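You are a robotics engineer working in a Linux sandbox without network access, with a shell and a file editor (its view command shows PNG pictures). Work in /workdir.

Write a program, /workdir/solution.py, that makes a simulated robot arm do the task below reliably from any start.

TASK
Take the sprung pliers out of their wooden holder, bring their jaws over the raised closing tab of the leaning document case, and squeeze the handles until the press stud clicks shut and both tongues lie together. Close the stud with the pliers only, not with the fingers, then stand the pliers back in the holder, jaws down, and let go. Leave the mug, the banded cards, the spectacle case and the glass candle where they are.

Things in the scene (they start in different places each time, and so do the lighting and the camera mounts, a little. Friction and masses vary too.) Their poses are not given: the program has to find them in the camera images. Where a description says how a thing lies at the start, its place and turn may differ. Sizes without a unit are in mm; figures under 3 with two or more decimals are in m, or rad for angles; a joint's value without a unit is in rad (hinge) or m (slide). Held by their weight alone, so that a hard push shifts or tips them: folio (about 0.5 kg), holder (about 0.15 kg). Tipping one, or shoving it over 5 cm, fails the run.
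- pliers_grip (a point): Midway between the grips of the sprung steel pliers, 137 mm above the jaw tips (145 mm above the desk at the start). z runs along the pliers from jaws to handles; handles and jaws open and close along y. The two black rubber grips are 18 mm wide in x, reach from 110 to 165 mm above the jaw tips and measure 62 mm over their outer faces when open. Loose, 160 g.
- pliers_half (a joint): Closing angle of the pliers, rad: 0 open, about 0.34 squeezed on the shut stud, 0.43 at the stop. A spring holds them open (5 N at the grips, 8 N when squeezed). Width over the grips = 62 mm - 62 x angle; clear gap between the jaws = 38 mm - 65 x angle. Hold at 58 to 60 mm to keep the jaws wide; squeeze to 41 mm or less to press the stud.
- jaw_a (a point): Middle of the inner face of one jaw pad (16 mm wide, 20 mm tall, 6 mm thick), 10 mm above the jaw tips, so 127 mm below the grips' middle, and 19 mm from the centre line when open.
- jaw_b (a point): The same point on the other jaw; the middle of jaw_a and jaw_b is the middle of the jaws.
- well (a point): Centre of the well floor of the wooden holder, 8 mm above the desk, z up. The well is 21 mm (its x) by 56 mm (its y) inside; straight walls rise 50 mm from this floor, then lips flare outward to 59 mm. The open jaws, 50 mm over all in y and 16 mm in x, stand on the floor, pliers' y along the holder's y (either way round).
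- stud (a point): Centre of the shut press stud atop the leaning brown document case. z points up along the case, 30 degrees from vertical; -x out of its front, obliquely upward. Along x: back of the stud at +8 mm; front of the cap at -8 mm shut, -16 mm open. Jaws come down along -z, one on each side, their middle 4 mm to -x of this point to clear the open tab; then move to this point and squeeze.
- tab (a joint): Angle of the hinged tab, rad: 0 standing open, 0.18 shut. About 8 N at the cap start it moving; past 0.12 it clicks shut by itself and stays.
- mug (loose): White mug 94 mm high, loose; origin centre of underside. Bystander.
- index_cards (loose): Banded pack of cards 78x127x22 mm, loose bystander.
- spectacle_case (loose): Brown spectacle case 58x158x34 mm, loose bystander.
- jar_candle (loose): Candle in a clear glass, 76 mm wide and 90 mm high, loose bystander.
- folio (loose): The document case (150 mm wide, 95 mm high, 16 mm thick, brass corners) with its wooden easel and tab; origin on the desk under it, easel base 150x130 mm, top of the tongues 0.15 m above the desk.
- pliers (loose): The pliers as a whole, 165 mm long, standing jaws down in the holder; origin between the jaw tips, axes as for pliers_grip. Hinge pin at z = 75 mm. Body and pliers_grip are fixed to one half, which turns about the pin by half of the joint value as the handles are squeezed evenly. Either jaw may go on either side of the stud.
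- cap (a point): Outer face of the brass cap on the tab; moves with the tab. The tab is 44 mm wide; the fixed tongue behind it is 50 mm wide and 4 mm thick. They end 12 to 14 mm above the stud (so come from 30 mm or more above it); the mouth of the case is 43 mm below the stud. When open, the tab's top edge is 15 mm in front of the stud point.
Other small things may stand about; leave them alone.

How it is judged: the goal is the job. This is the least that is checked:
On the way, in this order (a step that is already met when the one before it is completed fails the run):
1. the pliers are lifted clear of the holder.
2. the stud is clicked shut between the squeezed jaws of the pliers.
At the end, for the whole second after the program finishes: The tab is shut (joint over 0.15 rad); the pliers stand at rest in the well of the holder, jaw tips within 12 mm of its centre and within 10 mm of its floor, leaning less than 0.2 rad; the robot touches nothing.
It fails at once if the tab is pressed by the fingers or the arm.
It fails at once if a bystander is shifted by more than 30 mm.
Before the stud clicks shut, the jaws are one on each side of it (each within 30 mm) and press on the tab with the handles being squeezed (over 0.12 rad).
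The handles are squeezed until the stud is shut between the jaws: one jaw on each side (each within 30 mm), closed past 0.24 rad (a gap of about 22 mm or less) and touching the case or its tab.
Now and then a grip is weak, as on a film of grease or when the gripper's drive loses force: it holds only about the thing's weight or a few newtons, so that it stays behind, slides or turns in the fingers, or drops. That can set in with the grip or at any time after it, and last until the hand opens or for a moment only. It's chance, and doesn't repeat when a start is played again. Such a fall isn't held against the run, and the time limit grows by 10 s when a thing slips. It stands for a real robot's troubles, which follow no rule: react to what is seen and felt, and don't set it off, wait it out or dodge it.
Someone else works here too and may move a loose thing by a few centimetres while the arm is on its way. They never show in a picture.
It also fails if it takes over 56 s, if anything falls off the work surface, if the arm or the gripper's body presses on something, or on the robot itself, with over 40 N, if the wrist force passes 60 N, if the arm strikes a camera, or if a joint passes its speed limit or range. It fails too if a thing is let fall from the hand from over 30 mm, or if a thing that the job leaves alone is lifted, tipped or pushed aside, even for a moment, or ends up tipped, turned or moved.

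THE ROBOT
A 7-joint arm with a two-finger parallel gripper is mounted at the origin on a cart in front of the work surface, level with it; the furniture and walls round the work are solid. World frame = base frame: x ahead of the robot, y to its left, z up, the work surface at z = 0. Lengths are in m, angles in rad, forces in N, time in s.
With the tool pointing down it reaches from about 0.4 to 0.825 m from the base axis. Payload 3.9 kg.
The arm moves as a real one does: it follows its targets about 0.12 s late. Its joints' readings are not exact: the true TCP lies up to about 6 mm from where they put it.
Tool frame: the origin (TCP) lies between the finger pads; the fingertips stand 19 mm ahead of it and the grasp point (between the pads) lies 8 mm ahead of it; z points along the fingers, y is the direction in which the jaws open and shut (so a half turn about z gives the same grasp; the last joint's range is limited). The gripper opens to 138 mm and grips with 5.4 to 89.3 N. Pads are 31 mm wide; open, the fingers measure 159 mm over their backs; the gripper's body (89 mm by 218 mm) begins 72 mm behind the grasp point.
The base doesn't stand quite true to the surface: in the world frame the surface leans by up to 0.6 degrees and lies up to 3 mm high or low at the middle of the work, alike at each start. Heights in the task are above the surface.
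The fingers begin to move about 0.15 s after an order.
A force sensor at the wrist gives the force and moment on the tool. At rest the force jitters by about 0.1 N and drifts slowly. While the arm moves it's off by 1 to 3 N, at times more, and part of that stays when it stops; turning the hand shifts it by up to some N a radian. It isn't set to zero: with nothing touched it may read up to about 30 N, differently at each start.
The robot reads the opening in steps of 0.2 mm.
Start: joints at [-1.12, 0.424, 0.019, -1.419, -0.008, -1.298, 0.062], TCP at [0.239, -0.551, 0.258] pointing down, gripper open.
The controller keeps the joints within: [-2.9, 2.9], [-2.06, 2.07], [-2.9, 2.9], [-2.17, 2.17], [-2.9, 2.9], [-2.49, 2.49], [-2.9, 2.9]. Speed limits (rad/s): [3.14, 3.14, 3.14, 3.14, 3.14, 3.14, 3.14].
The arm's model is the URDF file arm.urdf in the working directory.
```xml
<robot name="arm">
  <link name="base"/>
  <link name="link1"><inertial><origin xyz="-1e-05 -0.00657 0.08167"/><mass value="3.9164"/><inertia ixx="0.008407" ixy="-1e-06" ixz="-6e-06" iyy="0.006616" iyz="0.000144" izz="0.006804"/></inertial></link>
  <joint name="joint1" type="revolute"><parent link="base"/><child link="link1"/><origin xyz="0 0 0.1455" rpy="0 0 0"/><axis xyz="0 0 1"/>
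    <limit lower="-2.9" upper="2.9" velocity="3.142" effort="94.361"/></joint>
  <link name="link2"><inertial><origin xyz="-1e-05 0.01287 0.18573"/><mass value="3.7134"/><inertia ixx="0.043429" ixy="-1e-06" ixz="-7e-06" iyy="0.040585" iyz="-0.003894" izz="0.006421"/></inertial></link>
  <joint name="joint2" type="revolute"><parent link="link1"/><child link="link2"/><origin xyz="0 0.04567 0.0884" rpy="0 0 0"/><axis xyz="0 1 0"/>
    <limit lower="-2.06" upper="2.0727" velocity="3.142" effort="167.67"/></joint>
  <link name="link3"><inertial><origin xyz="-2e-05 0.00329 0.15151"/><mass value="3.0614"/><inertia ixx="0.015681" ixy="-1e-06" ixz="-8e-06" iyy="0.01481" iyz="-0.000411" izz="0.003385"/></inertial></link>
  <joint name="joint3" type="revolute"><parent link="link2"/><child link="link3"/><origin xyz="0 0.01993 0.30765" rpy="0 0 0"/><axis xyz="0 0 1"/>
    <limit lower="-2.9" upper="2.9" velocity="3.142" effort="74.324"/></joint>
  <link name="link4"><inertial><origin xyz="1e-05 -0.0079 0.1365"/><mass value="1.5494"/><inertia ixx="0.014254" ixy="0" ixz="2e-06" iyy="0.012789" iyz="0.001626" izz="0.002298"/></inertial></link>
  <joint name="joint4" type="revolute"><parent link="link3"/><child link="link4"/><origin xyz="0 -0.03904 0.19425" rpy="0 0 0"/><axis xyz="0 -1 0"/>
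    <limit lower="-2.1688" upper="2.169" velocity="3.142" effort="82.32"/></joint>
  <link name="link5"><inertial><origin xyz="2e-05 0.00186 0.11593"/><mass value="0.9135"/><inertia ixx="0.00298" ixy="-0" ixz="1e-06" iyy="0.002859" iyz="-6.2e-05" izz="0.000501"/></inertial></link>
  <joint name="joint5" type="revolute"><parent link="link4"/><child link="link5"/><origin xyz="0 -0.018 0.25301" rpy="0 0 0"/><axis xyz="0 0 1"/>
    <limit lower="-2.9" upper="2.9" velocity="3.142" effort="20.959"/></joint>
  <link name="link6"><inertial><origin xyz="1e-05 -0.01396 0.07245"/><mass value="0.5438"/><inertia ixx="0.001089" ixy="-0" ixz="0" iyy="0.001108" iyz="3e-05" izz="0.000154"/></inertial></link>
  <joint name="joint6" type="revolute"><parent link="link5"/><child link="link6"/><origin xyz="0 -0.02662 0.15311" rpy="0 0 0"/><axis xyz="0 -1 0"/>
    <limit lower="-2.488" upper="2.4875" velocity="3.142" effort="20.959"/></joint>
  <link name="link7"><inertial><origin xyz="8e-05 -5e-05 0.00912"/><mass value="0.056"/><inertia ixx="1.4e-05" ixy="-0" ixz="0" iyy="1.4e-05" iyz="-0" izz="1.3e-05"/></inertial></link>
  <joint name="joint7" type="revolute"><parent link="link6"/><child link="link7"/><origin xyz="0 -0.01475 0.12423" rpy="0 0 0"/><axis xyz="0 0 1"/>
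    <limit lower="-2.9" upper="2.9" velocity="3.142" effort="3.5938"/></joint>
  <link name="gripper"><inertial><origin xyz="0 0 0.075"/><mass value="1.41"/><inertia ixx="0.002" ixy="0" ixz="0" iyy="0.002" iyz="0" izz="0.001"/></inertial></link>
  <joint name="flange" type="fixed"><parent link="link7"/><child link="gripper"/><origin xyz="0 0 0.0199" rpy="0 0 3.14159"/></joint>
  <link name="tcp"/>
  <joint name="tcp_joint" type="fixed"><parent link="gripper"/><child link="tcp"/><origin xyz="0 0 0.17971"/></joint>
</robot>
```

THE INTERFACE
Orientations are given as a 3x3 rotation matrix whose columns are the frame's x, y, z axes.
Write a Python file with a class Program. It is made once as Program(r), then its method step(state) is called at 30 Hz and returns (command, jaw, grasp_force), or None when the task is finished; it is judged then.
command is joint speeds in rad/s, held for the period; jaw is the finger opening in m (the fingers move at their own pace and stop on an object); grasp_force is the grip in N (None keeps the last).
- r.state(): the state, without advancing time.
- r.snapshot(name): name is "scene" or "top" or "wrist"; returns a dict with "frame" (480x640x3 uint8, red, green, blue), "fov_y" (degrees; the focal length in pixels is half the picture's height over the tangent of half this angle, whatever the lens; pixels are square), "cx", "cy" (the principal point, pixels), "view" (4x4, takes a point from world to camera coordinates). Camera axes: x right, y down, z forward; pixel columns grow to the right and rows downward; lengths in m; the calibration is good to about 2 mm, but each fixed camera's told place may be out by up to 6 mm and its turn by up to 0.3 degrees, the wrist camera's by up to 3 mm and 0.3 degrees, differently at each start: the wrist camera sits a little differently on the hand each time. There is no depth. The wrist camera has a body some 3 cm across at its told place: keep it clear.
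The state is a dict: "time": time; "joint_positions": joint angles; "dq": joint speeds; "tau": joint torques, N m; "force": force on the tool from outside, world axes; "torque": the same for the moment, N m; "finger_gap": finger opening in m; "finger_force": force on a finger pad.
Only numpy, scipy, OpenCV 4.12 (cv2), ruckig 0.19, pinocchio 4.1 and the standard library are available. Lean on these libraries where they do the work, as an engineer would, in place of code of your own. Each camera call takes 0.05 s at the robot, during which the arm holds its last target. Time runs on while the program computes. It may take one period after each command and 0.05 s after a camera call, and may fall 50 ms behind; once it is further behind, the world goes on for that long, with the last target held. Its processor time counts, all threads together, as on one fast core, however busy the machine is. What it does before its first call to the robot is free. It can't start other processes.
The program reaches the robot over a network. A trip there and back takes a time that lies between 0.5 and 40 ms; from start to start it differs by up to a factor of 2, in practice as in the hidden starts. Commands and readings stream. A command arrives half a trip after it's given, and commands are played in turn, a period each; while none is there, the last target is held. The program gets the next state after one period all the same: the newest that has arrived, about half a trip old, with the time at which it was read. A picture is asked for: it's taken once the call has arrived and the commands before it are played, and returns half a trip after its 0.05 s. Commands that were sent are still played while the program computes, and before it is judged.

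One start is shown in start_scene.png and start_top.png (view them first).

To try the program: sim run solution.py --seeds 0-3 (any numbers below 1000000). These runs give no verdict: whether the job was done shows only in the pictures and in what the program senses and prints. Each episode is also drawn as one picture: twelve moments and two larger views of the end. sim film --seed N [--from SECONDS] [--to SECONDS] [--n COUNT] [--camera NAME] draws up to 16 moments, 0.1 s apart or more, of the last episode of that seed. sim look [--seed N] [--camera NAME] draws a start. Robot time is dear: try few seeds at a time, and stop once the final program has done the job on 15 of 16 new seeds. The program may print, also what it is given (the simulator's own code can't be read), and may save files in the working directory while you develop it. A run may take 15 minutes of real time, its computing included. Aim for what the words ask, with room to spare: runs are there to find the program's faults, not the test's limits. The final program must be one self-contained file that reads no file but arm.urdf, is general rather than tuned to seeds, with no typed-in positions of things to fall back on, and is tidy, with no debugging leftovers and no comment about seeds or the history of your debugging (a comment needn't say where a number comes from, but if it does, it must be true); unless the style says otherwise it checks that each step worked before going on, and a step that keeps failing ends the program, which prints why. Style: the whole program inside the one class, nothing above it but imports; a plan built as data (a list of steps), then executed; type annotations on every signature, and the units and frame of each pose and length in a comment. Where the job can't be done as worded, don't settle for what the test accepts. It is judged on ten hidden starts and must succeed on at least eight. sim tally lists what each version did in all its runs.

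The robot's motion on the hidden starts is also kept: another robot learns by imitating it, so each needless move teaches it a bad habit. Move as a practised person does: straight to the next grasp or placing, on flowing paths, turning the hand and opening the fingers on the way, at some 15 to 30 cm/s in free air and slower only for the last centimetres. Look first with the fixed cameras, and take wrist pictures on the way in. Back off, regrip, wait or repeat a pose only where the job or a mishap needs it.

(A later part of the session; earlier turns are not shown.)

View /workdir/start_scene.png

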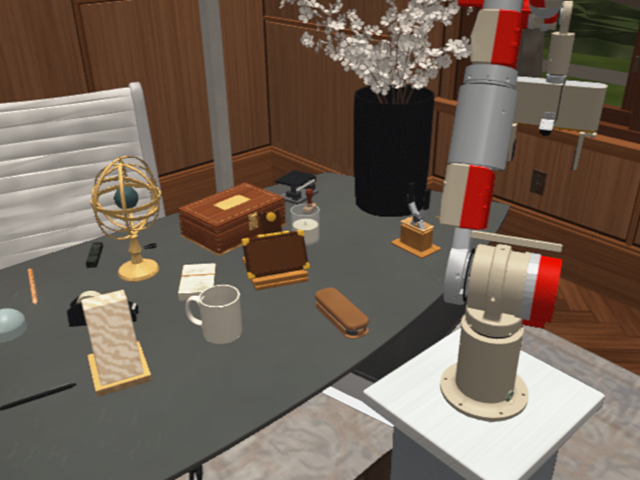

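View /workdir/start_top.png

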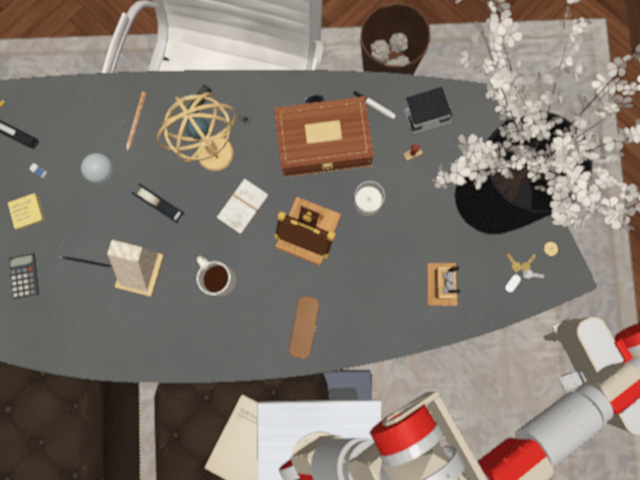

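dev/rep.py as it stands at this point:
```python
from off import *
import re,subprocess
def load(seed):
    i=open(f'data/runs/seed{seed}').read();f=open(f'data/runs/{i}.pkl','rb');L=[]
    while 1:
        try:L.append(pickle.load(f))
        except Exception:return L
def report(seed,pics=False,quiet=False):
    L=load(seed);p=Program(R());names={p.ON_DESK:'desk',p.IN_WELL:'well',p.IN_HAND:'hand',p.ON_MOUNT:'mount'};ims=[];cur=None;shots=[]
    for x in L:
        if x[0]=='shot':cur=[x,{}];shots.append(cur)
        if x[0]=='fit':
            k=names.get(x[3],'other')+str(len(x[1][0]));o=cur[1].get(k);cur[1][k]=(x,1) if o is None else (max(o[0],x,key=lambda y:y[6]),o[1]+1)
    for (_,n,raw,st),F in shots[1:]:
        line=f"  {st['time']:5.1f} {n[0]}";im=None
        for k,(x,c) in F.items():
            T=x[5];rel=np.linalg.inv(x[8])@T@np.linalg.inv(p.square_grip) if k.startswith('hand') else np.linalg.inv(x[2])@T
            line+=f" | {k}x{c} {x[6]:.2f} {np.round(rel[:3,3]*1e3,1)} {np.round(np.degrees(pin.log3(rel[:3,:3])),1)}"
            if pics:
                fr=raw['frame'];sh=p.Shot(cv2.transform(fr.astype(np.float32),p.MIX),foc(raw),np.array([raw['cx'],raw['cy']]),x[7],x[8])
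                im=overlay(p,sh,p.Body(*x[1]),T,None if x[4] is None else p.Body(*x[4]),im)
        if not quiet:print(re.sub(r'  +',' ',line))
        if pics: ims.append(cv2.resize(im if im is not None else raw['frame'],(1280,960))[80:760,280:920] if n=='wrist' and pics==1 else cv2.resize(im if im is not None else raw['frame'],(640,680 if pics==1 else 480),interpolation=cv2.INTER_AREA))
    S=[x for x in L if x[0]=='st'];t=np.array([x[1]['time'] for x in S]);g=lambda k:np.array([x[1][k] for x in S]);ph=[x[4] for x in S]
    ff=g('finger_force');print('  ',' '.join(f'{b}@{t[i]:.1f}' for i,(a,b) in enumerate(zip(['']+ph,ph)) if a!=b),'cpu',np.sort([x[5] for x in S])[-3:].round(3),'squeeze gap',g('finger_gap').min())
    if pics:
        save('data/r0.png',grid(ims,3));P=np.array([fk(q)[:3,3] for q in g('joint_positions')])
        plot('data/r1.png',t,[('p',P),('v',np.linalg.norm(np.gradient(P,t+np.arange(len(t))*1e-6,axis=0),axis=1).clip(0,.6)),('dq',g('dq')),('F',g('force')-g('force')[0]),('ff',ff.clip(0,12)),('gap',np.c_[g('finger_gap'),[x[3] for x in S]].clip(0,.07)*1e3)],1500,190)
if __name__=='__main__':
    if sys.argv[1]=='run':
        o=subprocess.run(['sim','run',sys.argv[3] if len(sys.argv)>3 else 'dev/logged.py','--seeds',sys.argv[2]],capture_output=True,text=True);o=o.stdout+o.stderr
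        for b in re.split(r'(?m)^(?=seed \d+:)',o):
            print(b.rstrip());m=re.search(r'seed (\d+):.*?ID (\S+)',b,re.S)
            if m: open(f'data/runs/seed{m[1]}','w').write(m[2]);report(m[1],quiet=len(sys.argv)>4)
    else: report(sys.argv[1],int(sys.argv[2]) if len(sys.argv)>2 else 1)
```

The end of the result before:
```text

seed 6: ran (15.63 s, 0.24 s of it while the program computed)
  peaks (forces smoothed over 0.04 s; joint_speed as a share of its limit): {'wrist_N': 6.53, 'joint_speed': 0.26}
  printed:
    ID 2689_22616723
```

```bash
cd /workdir; sim tally | tail -3; ls -t data/runs | head; ls -t pics | head -5
```

```text
version 4, dev/probe2.py: 1 runs, on seeds 1; peak wrist force 7 N, highest fall 1 mm, largest shift of a thing to be left alone 2 mm
version 5, dev/logged.py: 7 runs, on seeds 4-6,27,43,46; peak wrist force 25 N, highest fall 0 mm, largest shift of a thing to be left alone 30 mm
The program as it stands hasn't run.
seed46
seed43
seed27
seed6
2688_22616697.pkl
2690_22616712.pkl
2689_22616723.pkl
2685_22616931.pkl
seed5
seed4
film_12_46.png
film_12_43.png
film_12_27.png
film_12_6.png
part_1_6.png
```

```bash
cd /workdir; sed -i "s|    if sys.argv\[1\]=='run':|    if sys.argv[1]=='run':\n        import hashlib;src=open('dev/logged.py').read().split('#H')[0];open('dev/logged.py','w').write(src+'#H'+hashlib.md5(open('solution.py','rb').read()).hexdigest())|" dev/rep.py; for s in 27 43 46 6; do echo $s; python3 dev/rep.py $s; done
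```

View /workdir/data/r1.png

View /workdir/data/r0.png

```text
27
 0.0 t | desk17x3 0.85 [ 1.8 -2.7 1. ] [-0.1 0.2 1.2] | desk12x3 0.98 [-0.5 -0.7 0.7] [ 0.2 -0.4 0.1] | desk8x1 0.63 [ 1.1 -1.5 0.3] [-0.7 -1. -0.7]
 1.8 w | mount4x1 0.82 [-0.9 1.4 -1.5] [-0. -0. -0.] | desk17x1 0.94 [-2.1 3.7 -1.7] [-0.2 0.7 0.4] | well14x1 0.89 [ 0.1 -0.2 -0.6] [-0.2 -0.1 0. ]
 2.3 w | mount4x1 0.76 [-0.1 0. -0. ] [-0. -0. -0.] | desk17x1 0.98 [-0.4 -0.2 -1.2] [-0.2 0.6 0. ] | well14x1 0.95 [ 0.2 -0.1 -0.8] [0.2 0. 0.1]
 5.3 w | desk12x3 0.96 [ 2. -0.6 -2.5] [ 0.4 -0.5 0.4] | hand14x1 0.93 [ 1.3 0.2 -2.2] [ 0.2 -11.9 0.2]
 6.3 w | desk12x1 0.86 [-1.3 0.9 -2.5] [ 0.7 -0.4 -0.2] | hand14x1 0.85 [ 1.2 0.3 -2.1] [ 0.2 -11.7 0.3]
 9.2 w | desk3x1 0.74 [-1.1 -0.5 -1.4] [-0.2 0.4 0.1] | hand14x1 0.78 [ 1.2 0.2 -1.6] [ -0.2 -11.5 0.2]
 10.0 w | desk3x1 0.94 [ 0.9 0.7 -0.8] [-0.2 0.6 -0. ] | hand14x1 0.85 [ 1.2 0.1 -1.8] [ -0.2 -11.5 0.1]
 12.0 w | desk17x1 0.92 [ 0.2 0.1 -2.2] [-0.9 0. 0.1] | well14x1 0.94 [-0.1 -0.1 -0.5] [-0.6 -0.6 -0. ]
   survey@0.0 grasp@0.4 lift@3.4 straddle@4.4 squeeze@7.0 lift@7.7 stand@8.2 let_go@11.1 @12.2 cpu [0.019 0.03  0.279] squeeze gap 0.040977
43
 0.0 t | desk17x3 0.85 [-0.1 0.7 1.3] [-0.1 0.1 -2.6] | desk12x3 0.97 [-1. -2.3 0.6] [ 0.1 -0.2 -0.8] | desk8x1 0.63 [-1. -3.9 -0.7] [-0.7 -0.7 0.2]
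 1.5 w | mount4x1 0.51 [ 1.2 -0.2 1.4] [-0. -0. 0.] | desk17x1 0.76 [-7.2 -1.5 4.9] [-0.4 0.2 0.5] | well14x2 0.66 [-3.7 -1. -0.8] [ 0.5 -0.3 -2.3]
 2.0 w | mount4x1 0.61 [-0.1 -0.3 -4. ] [ 0. -0. 0.] | desk17x1 0.96 [-1.2 0.7 -3. ] [-0.5 0.4 -0.3] | well14x1 0.93 [ 0.2 -0. -1.1] [-0. -0.1 -0. ]
 5.0 w | desk12x1 0.84 [ 7. -0.5 1.6] [ 0.3 -0.4 -0.2] | hand14x1 0.93 [-0.2 0.1 -3.8] [-0. -0.7 0.1]
 5.5 w | desk12x1 0.98 [-1.9 -1.6 -0.3] [ 0.3 -0.1 0.4] | hand14x1 0.82 [-0.4 -0. -3. ] [-0.1 -0.6 0.2]
 9.2 w | desk3x1 0.93 [-0.5 1.7 3.1] [-0.4 0.1 0.6] | hand14x1 0.69 [-0.2 0.1 -1.3] [-0. -1.9 0.1]
 9.9 w | desk3x1 0.93 [ 1.8 -1.3 -2.9] [-0.3 0.1 -0.6] | hand14x1 0.77 [-0.1 0.1 -2. ] [-0. -2. 0.1]
 10.2 w | desk3x1 0.99 [ 0.4 0. -2. ] [-0.4 0. -0. ] | hand14x1 0.78 [-0.3 0.1 -2.8] [-0.2 -1.4 0.2]
 12.2 w | desk17x1 0.91 [ 0.1 -0.2 -1.9] [-0.5 -0.1 0.1] | well14x1 0.94 [-0.3 0.1 -0.9] [ 0.1 -0.4 -0.2]
 12.5 w | mount4x1 0.68 [-0. -0. -0.7] [-0. -0. -0.] | desk17x1 0.97 [-0.1 0. -2.8] [-0.5 -0. -0.2] | well14x1 0.96 [-0.2 0.1 -0.9] [-0. -0.4 0.1]
 12.9 w | mount4x1 0.69 [ 0. -0. -0.] [-0. -0. -0.] | desk17x1 0.92 [ 0. 0.1 -3.9] [-0.5 -0.1 0. ] | well14x1 0.94 [-0.2 0.1 -1. ] [-0. -0.3 0. ]
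 16.1 w | desk12x1 0.89 [ 0.7 -1.5 0.8] [ 0.4 -0.2 -0.4] | hand14x1 0.91 [ 0.7 0.1 -4.4] [ 0.3 -0.2 0.1]
 16.6 w | desk12x1 0.90 [-2.2 -1.6 -1.6] [ 0.3 -0. 0.3] | hand14x1 0.86 [ 0.6 0. -4. ] [ 0.3 -0.1 0.2]
 19.6 w | desk3x1 0.93 [-3.6 0.9 -0.1] [-0.4 0. 0.6] | hand14x1 0.68 [ 0.8 0.2 -2.3] [ 0.4 -1.2 0.2]
 20.4 w | desk3x1 0.99 [ 0.7 -0.8 -3.2] [-0.4 0. -0.5] | hand14x1 0.80 [ 0.8 0.2 -3.4] [ 0.3 -0.9 0.2]
 22.5 w | desk17x1 0.91 [ 0.6 -0.3 -1.9] [-0.1 -0.1 0.2] | well14x1 0.95 [-0.4 0.1 -1.4] [ 0.4 -0.4 0.1]
   survey@0.0 grasp@0.4 lift@3.0 straddle@4.0 squeeze@6.3 lift@7.7 stand@8.2 let_go@11.3 grasp@12.4 lift@14.0 straddle@15.0 squeeze@17.3 lift@18.0 stand@18.5 let_go@21.5 @22.6 cpu [0.064 0.07  0.272] squeeze gap 0.04239
46
 0.0 t | desk17x3 0.83 [-0. -2. 1.] [-0.3 0.2 -1.2] | desk12x3 0.96 [-1.7 -2. -0.9] [ 0.2 -0.5 2.5] | desk8x1 0.64 [ 1.8 -2. -0.6] [-0.7 -1.1 1.6]
 2.0 w | mount4x1 0.39 [ 1. -0.4 1.6] [-0. 0. 0.] | desk17x1 0.94 [-4.1 -1.8 1.1] [-0.5 0.6 0.6] | well14x1 0.85 [ 0.3 -0.2 -0.7] [-0.1 -0. -0. ]
 2.5 w | mount4x1 0.56 [ 0.7 -0.7 -3.2] [-0. 0. -0.] | desk17x1 0.94 [ 0.4 0.1 -2.5] [-0.6 0.7 -0. ] | well14x1 0.88 [ 0.2 -0. -0.7] [ 0. -0.1 -0.1]
 5.6 w | desk12x1 0.97 [ 2. 0.9 -0.2] [ 0.3 -0.6 0.7] | hand14x1 0.89 [ 0.2 -0. -1.6] [ 0.1 -0.3 0.1]
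 6.1 w | desk12x1 0.97 [-0.2 -0.6 -0.6] [ 0.2 -0.7 0. ] | hand14x1 0.84 [ 0.2 -0.1 -0.6] [ 0.1 -0.5 -0. ]
 9.8 w | desk3x1 0.94 [-1.6 -0. -2.3] [-0.4 0.3 0. ] | hand14x1 0.73 [ 0.2 -0.1 -0.4] [-0.3 -0.7 0. ]
 10.6 w | desk3x1 0.92 [ 1. 0. -1.6] [-0.4 0.3 -0.2] | hand14x1 0.77 [ 0.2 -0.1 -0.7] [-0.3 -0.6 0. ]
 12.7 w | desk17x1 0.95 [-0. -0.8 -2.6] [-0.7 0.4 0.3] | well14x1 0.91 [-0.3 -0. -0.6] [-0.1 -0.2 -0.3]
 13.0 w | mount4x1 0.61 [ 0.1 0.1 -0.3] [-0. 0. -0.] | desk17x1 0.95 [ 0.1 -0.1 -2.9] [-0.7 0.4 0. ] | well14x1 0.92 [-0.3 0. -0.8] [-0.1 -0.2 -0.3]
 13.5 w | mount4x1 0.58 [-0. -0. 0.1] [-0. 0. -0.] | desk17x1 0.96 [-0.1 0. -2.8] [-0.7 0.4 -0.1] | well14x1 0.91 [-0.3 0. -0.9] [-0.1 -0.1 -0.3]
 16.6 w | desk12x1 0.92 [ 1.3 -2.2 -0. ] [ 0.3 -0.7 -0. ] | hand14x1 0.92 [ 0.5 -0.2 -3.1] [0. 0.2 0.2]
 17.1 w | desk12x1 0.97 [-0.3 -0.5 -0.7] [ 0.3 -0.7 0. ] | hand14x1 0.84 [ 0.5 -0.1 -2.5] [0.1 0.1 0.3]
 20.8 w | desk3x1 0.94 [-2.3 -0.3 -2.6] [-0.4 0.3 -0.3] | hand14x1 0.71 [ 0.8 -0.1 -1.7] [-0.1 -0.4 0.2]
 21.6 w | desk3x1 0.98 [ 1. 0.1 -2.1] [-0.5 0.3 0. ] | hand14x1 0.80 [ 0.7 -0.1 -3.1] [-0.1 0. 0.3]
 23.7 w | desk17x1 0.96 [-0.1 0.2 -2.8] [-0.3 0.5 0.1] | well14x1 0.89 [-0.2 0.2 -0.9] [0.4 0.2 0.2]
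 24.0 w | mount4x1 0.60 [-0. -0. 0.1] [-0. 0. -0.] | desk17x1 0.95 [-0. 0. -2.7] [-0.3 0.6 0.1] | well14x1 0.91 [-0.3 0.1 -0.8] [0.3 0. 0.1]
 24.5 w | mount4x1 0.58 [ 0. -0. -0.] [-0. 0. -0.] | desk17x1 0.95 [-0. -0. -2.5] [-0.3 0.6 -0. ] | well14x1 0.91 [-0.3 0.1 -0.8] [ 0.4 -0. 0.1]
 27.5 w | desk12x1 0.91 [ 0.5 0.7 -0.1] [ 0.3 -0.7 -0.1] | hand14x1 0.93 [ 0.8 -0.1 -1.6] [ 0.1 -0.3 0.1]
 28.0 w | desk12x1 0.97 [-0.4 -0.7 -0.7] [ 0.2 -0.7 0. ] | hand14x1 0.84 [ 0.9 -0.1 -1.6] [ 0.1 -0.3 0. ]
 31.8 w | desk3x1 0.94 [-2.9 -0.3 -2.4] [-0.4 0.3 0.3] | hand14x1 0.75 [ 1.1 -0.1 -1.6] [-0.1 -0.7 0. ]
 32.5 w | desk3x1 0.92 [ 1. 0.1 -2. ] [-0.4 0.3 -0. ] | hand14x1 0.78 [ 1. -0.1 -1.9] [-0.1 -0.6 0. ]
 34.6 w | desk17x1 0.90 [ 0.5 -0.8 -2.7] [-0.7 0. 0.3] | well14x1 0.91 [-0.1 0. -0.7] [-0.2 -0.6 -0.1]
 34.9 w | mount4x1 0.62 [ 0.1 0.1 -0.1] [-0. 0. -0.] | desk17x1 0.90 [-0.1 -0.1 -3. ] [-0.7 0.1 0. ] | well14x1 0.89 [-0.2 0. -0.8] [ 0. -0.5 -0.1]
 35.4 w | mount4x1 0.62 [-0. -0. 0.1] [-0. 0. -0.] | desk17x1 0.89 [ 0. 0.1 -2.9] [-0.7 0.1 -0.1] | well14x1 0.91 [-0.2 0. -0.8] [-0.1 -0.5 -0. ]
 38.5 w | desk12x1 0.91 [ 0.6 0.4 -0.1] [ 0.3 -0.7 -0.1] | hand14x1 0.89 [ 0.6 -0.2 -2.8] [0.1 0.1 0.1]
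 39.0 w | desk12x1 0.97 [-0.4 -0.6 -0.9] [ 0.2 -0.7 -0. ] | hand14x1 0.85 [ 0.8 -0.1 -2.6] [ 0.1 -0. 0.2]
   survey@0.0 grasp@0.4 lift@3.6 straddle@4.6 squeeze@6.9 lift@8.3 stand@8.8 let_go@11.8 grasp@12.8 lift@14.6 straddle@15.6 squeeze@17.9 lift@19.2 stand@19.8 let_go@22.8 grasp@23.8 lift@25.5 straddle@26.5 squeeze@28.8 lift@30.2 stand@30.7 let_go@33.7 grasp@34.7 lift@36.4 straddle@37.4 squeeze@39.7 @41.1 cpu [0.108 0.115 0.3  ] squeeze gap 0.043018
6
 0.0 t | desk17x3 0.83 [2.2 0.1 1.4] [-0.2 0.1 -2.8] | desk12x3 0.94 [ 0.4 -4.2 0.9] [ 0.2 -0.4 2.2] | desk8x1 0.60 [ 3.1 0.5 -1. ] [-0.4 -0.9 -1.9]
 3.2 w | mount4x1 0.58 [-1.2 0.7 -2.9] [-0. -0. 0.] | desk17x1 0.91 [-1.7 -6.3 0.8] [-0.7 0.2 0.3] | well14x1 0.92 [ 0.2 -0.2 -0.9] [-0.2 -0.3 -0.2]
 3.7 w | mount4x1 0.80 [-0.2 -0.3 -2.1] [-0. -0. -0.] | desk17x1 0.92 [-0.6 0. -1.1] [-0.9 0.1 -0.1] | well14x1 0.92 [ 0.2 -0. -0.8] [ 0. -0.1 -0.2]
 7.3 w | desk12x1 0.98 [ 2.9 3.8 -0.6] [ 0.8 -0.2 0.1] | hand14x1 0.78 [ 0.3 0. -1.7] [ 0.3 -0.3 0.2]
 7.8 w | desk12x1 0.96 [-0.1 -1. -1.1] [ 0.6 -0.4 0. ] | hand14x1 0.83 [ 0.4 0. -2.3] [ 0.2 -0.5 0.2]
 11.3 w | desk3x1 0.99 [-0.5 0.2 0.3] [-0.3 -0.3 0.1] | hand14x1 0.84 [ 0.6 0.2 -2.5] [ 0.1 -0.1 0.2]
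 12.1 w | desk3x1 0.94 [ 0.3 -0.3 -0.8] [-0.6 -0.2 -0.3] | hand14x1 0.82 [ 0.7 0.2 -2.5] [ 0.1 -1.1 0.2]
 14.2 w | desk17x1 0.90 [-0.5 -0.5 -1.2] [-0.8 -0.5 0.7] | well14x1 0.93 [-0.2 0. -0.7] [ 0. -0.6 -0.2]
   survey@0.0 grasp@0.4 lift@4.8 straddle@5.8 squeeze@8.6 lift@9.2 stand@9.8 let_go@13.3 @14.3 cpu [0.019 0.051 0.28 ] squeeze gap 0.041919
```

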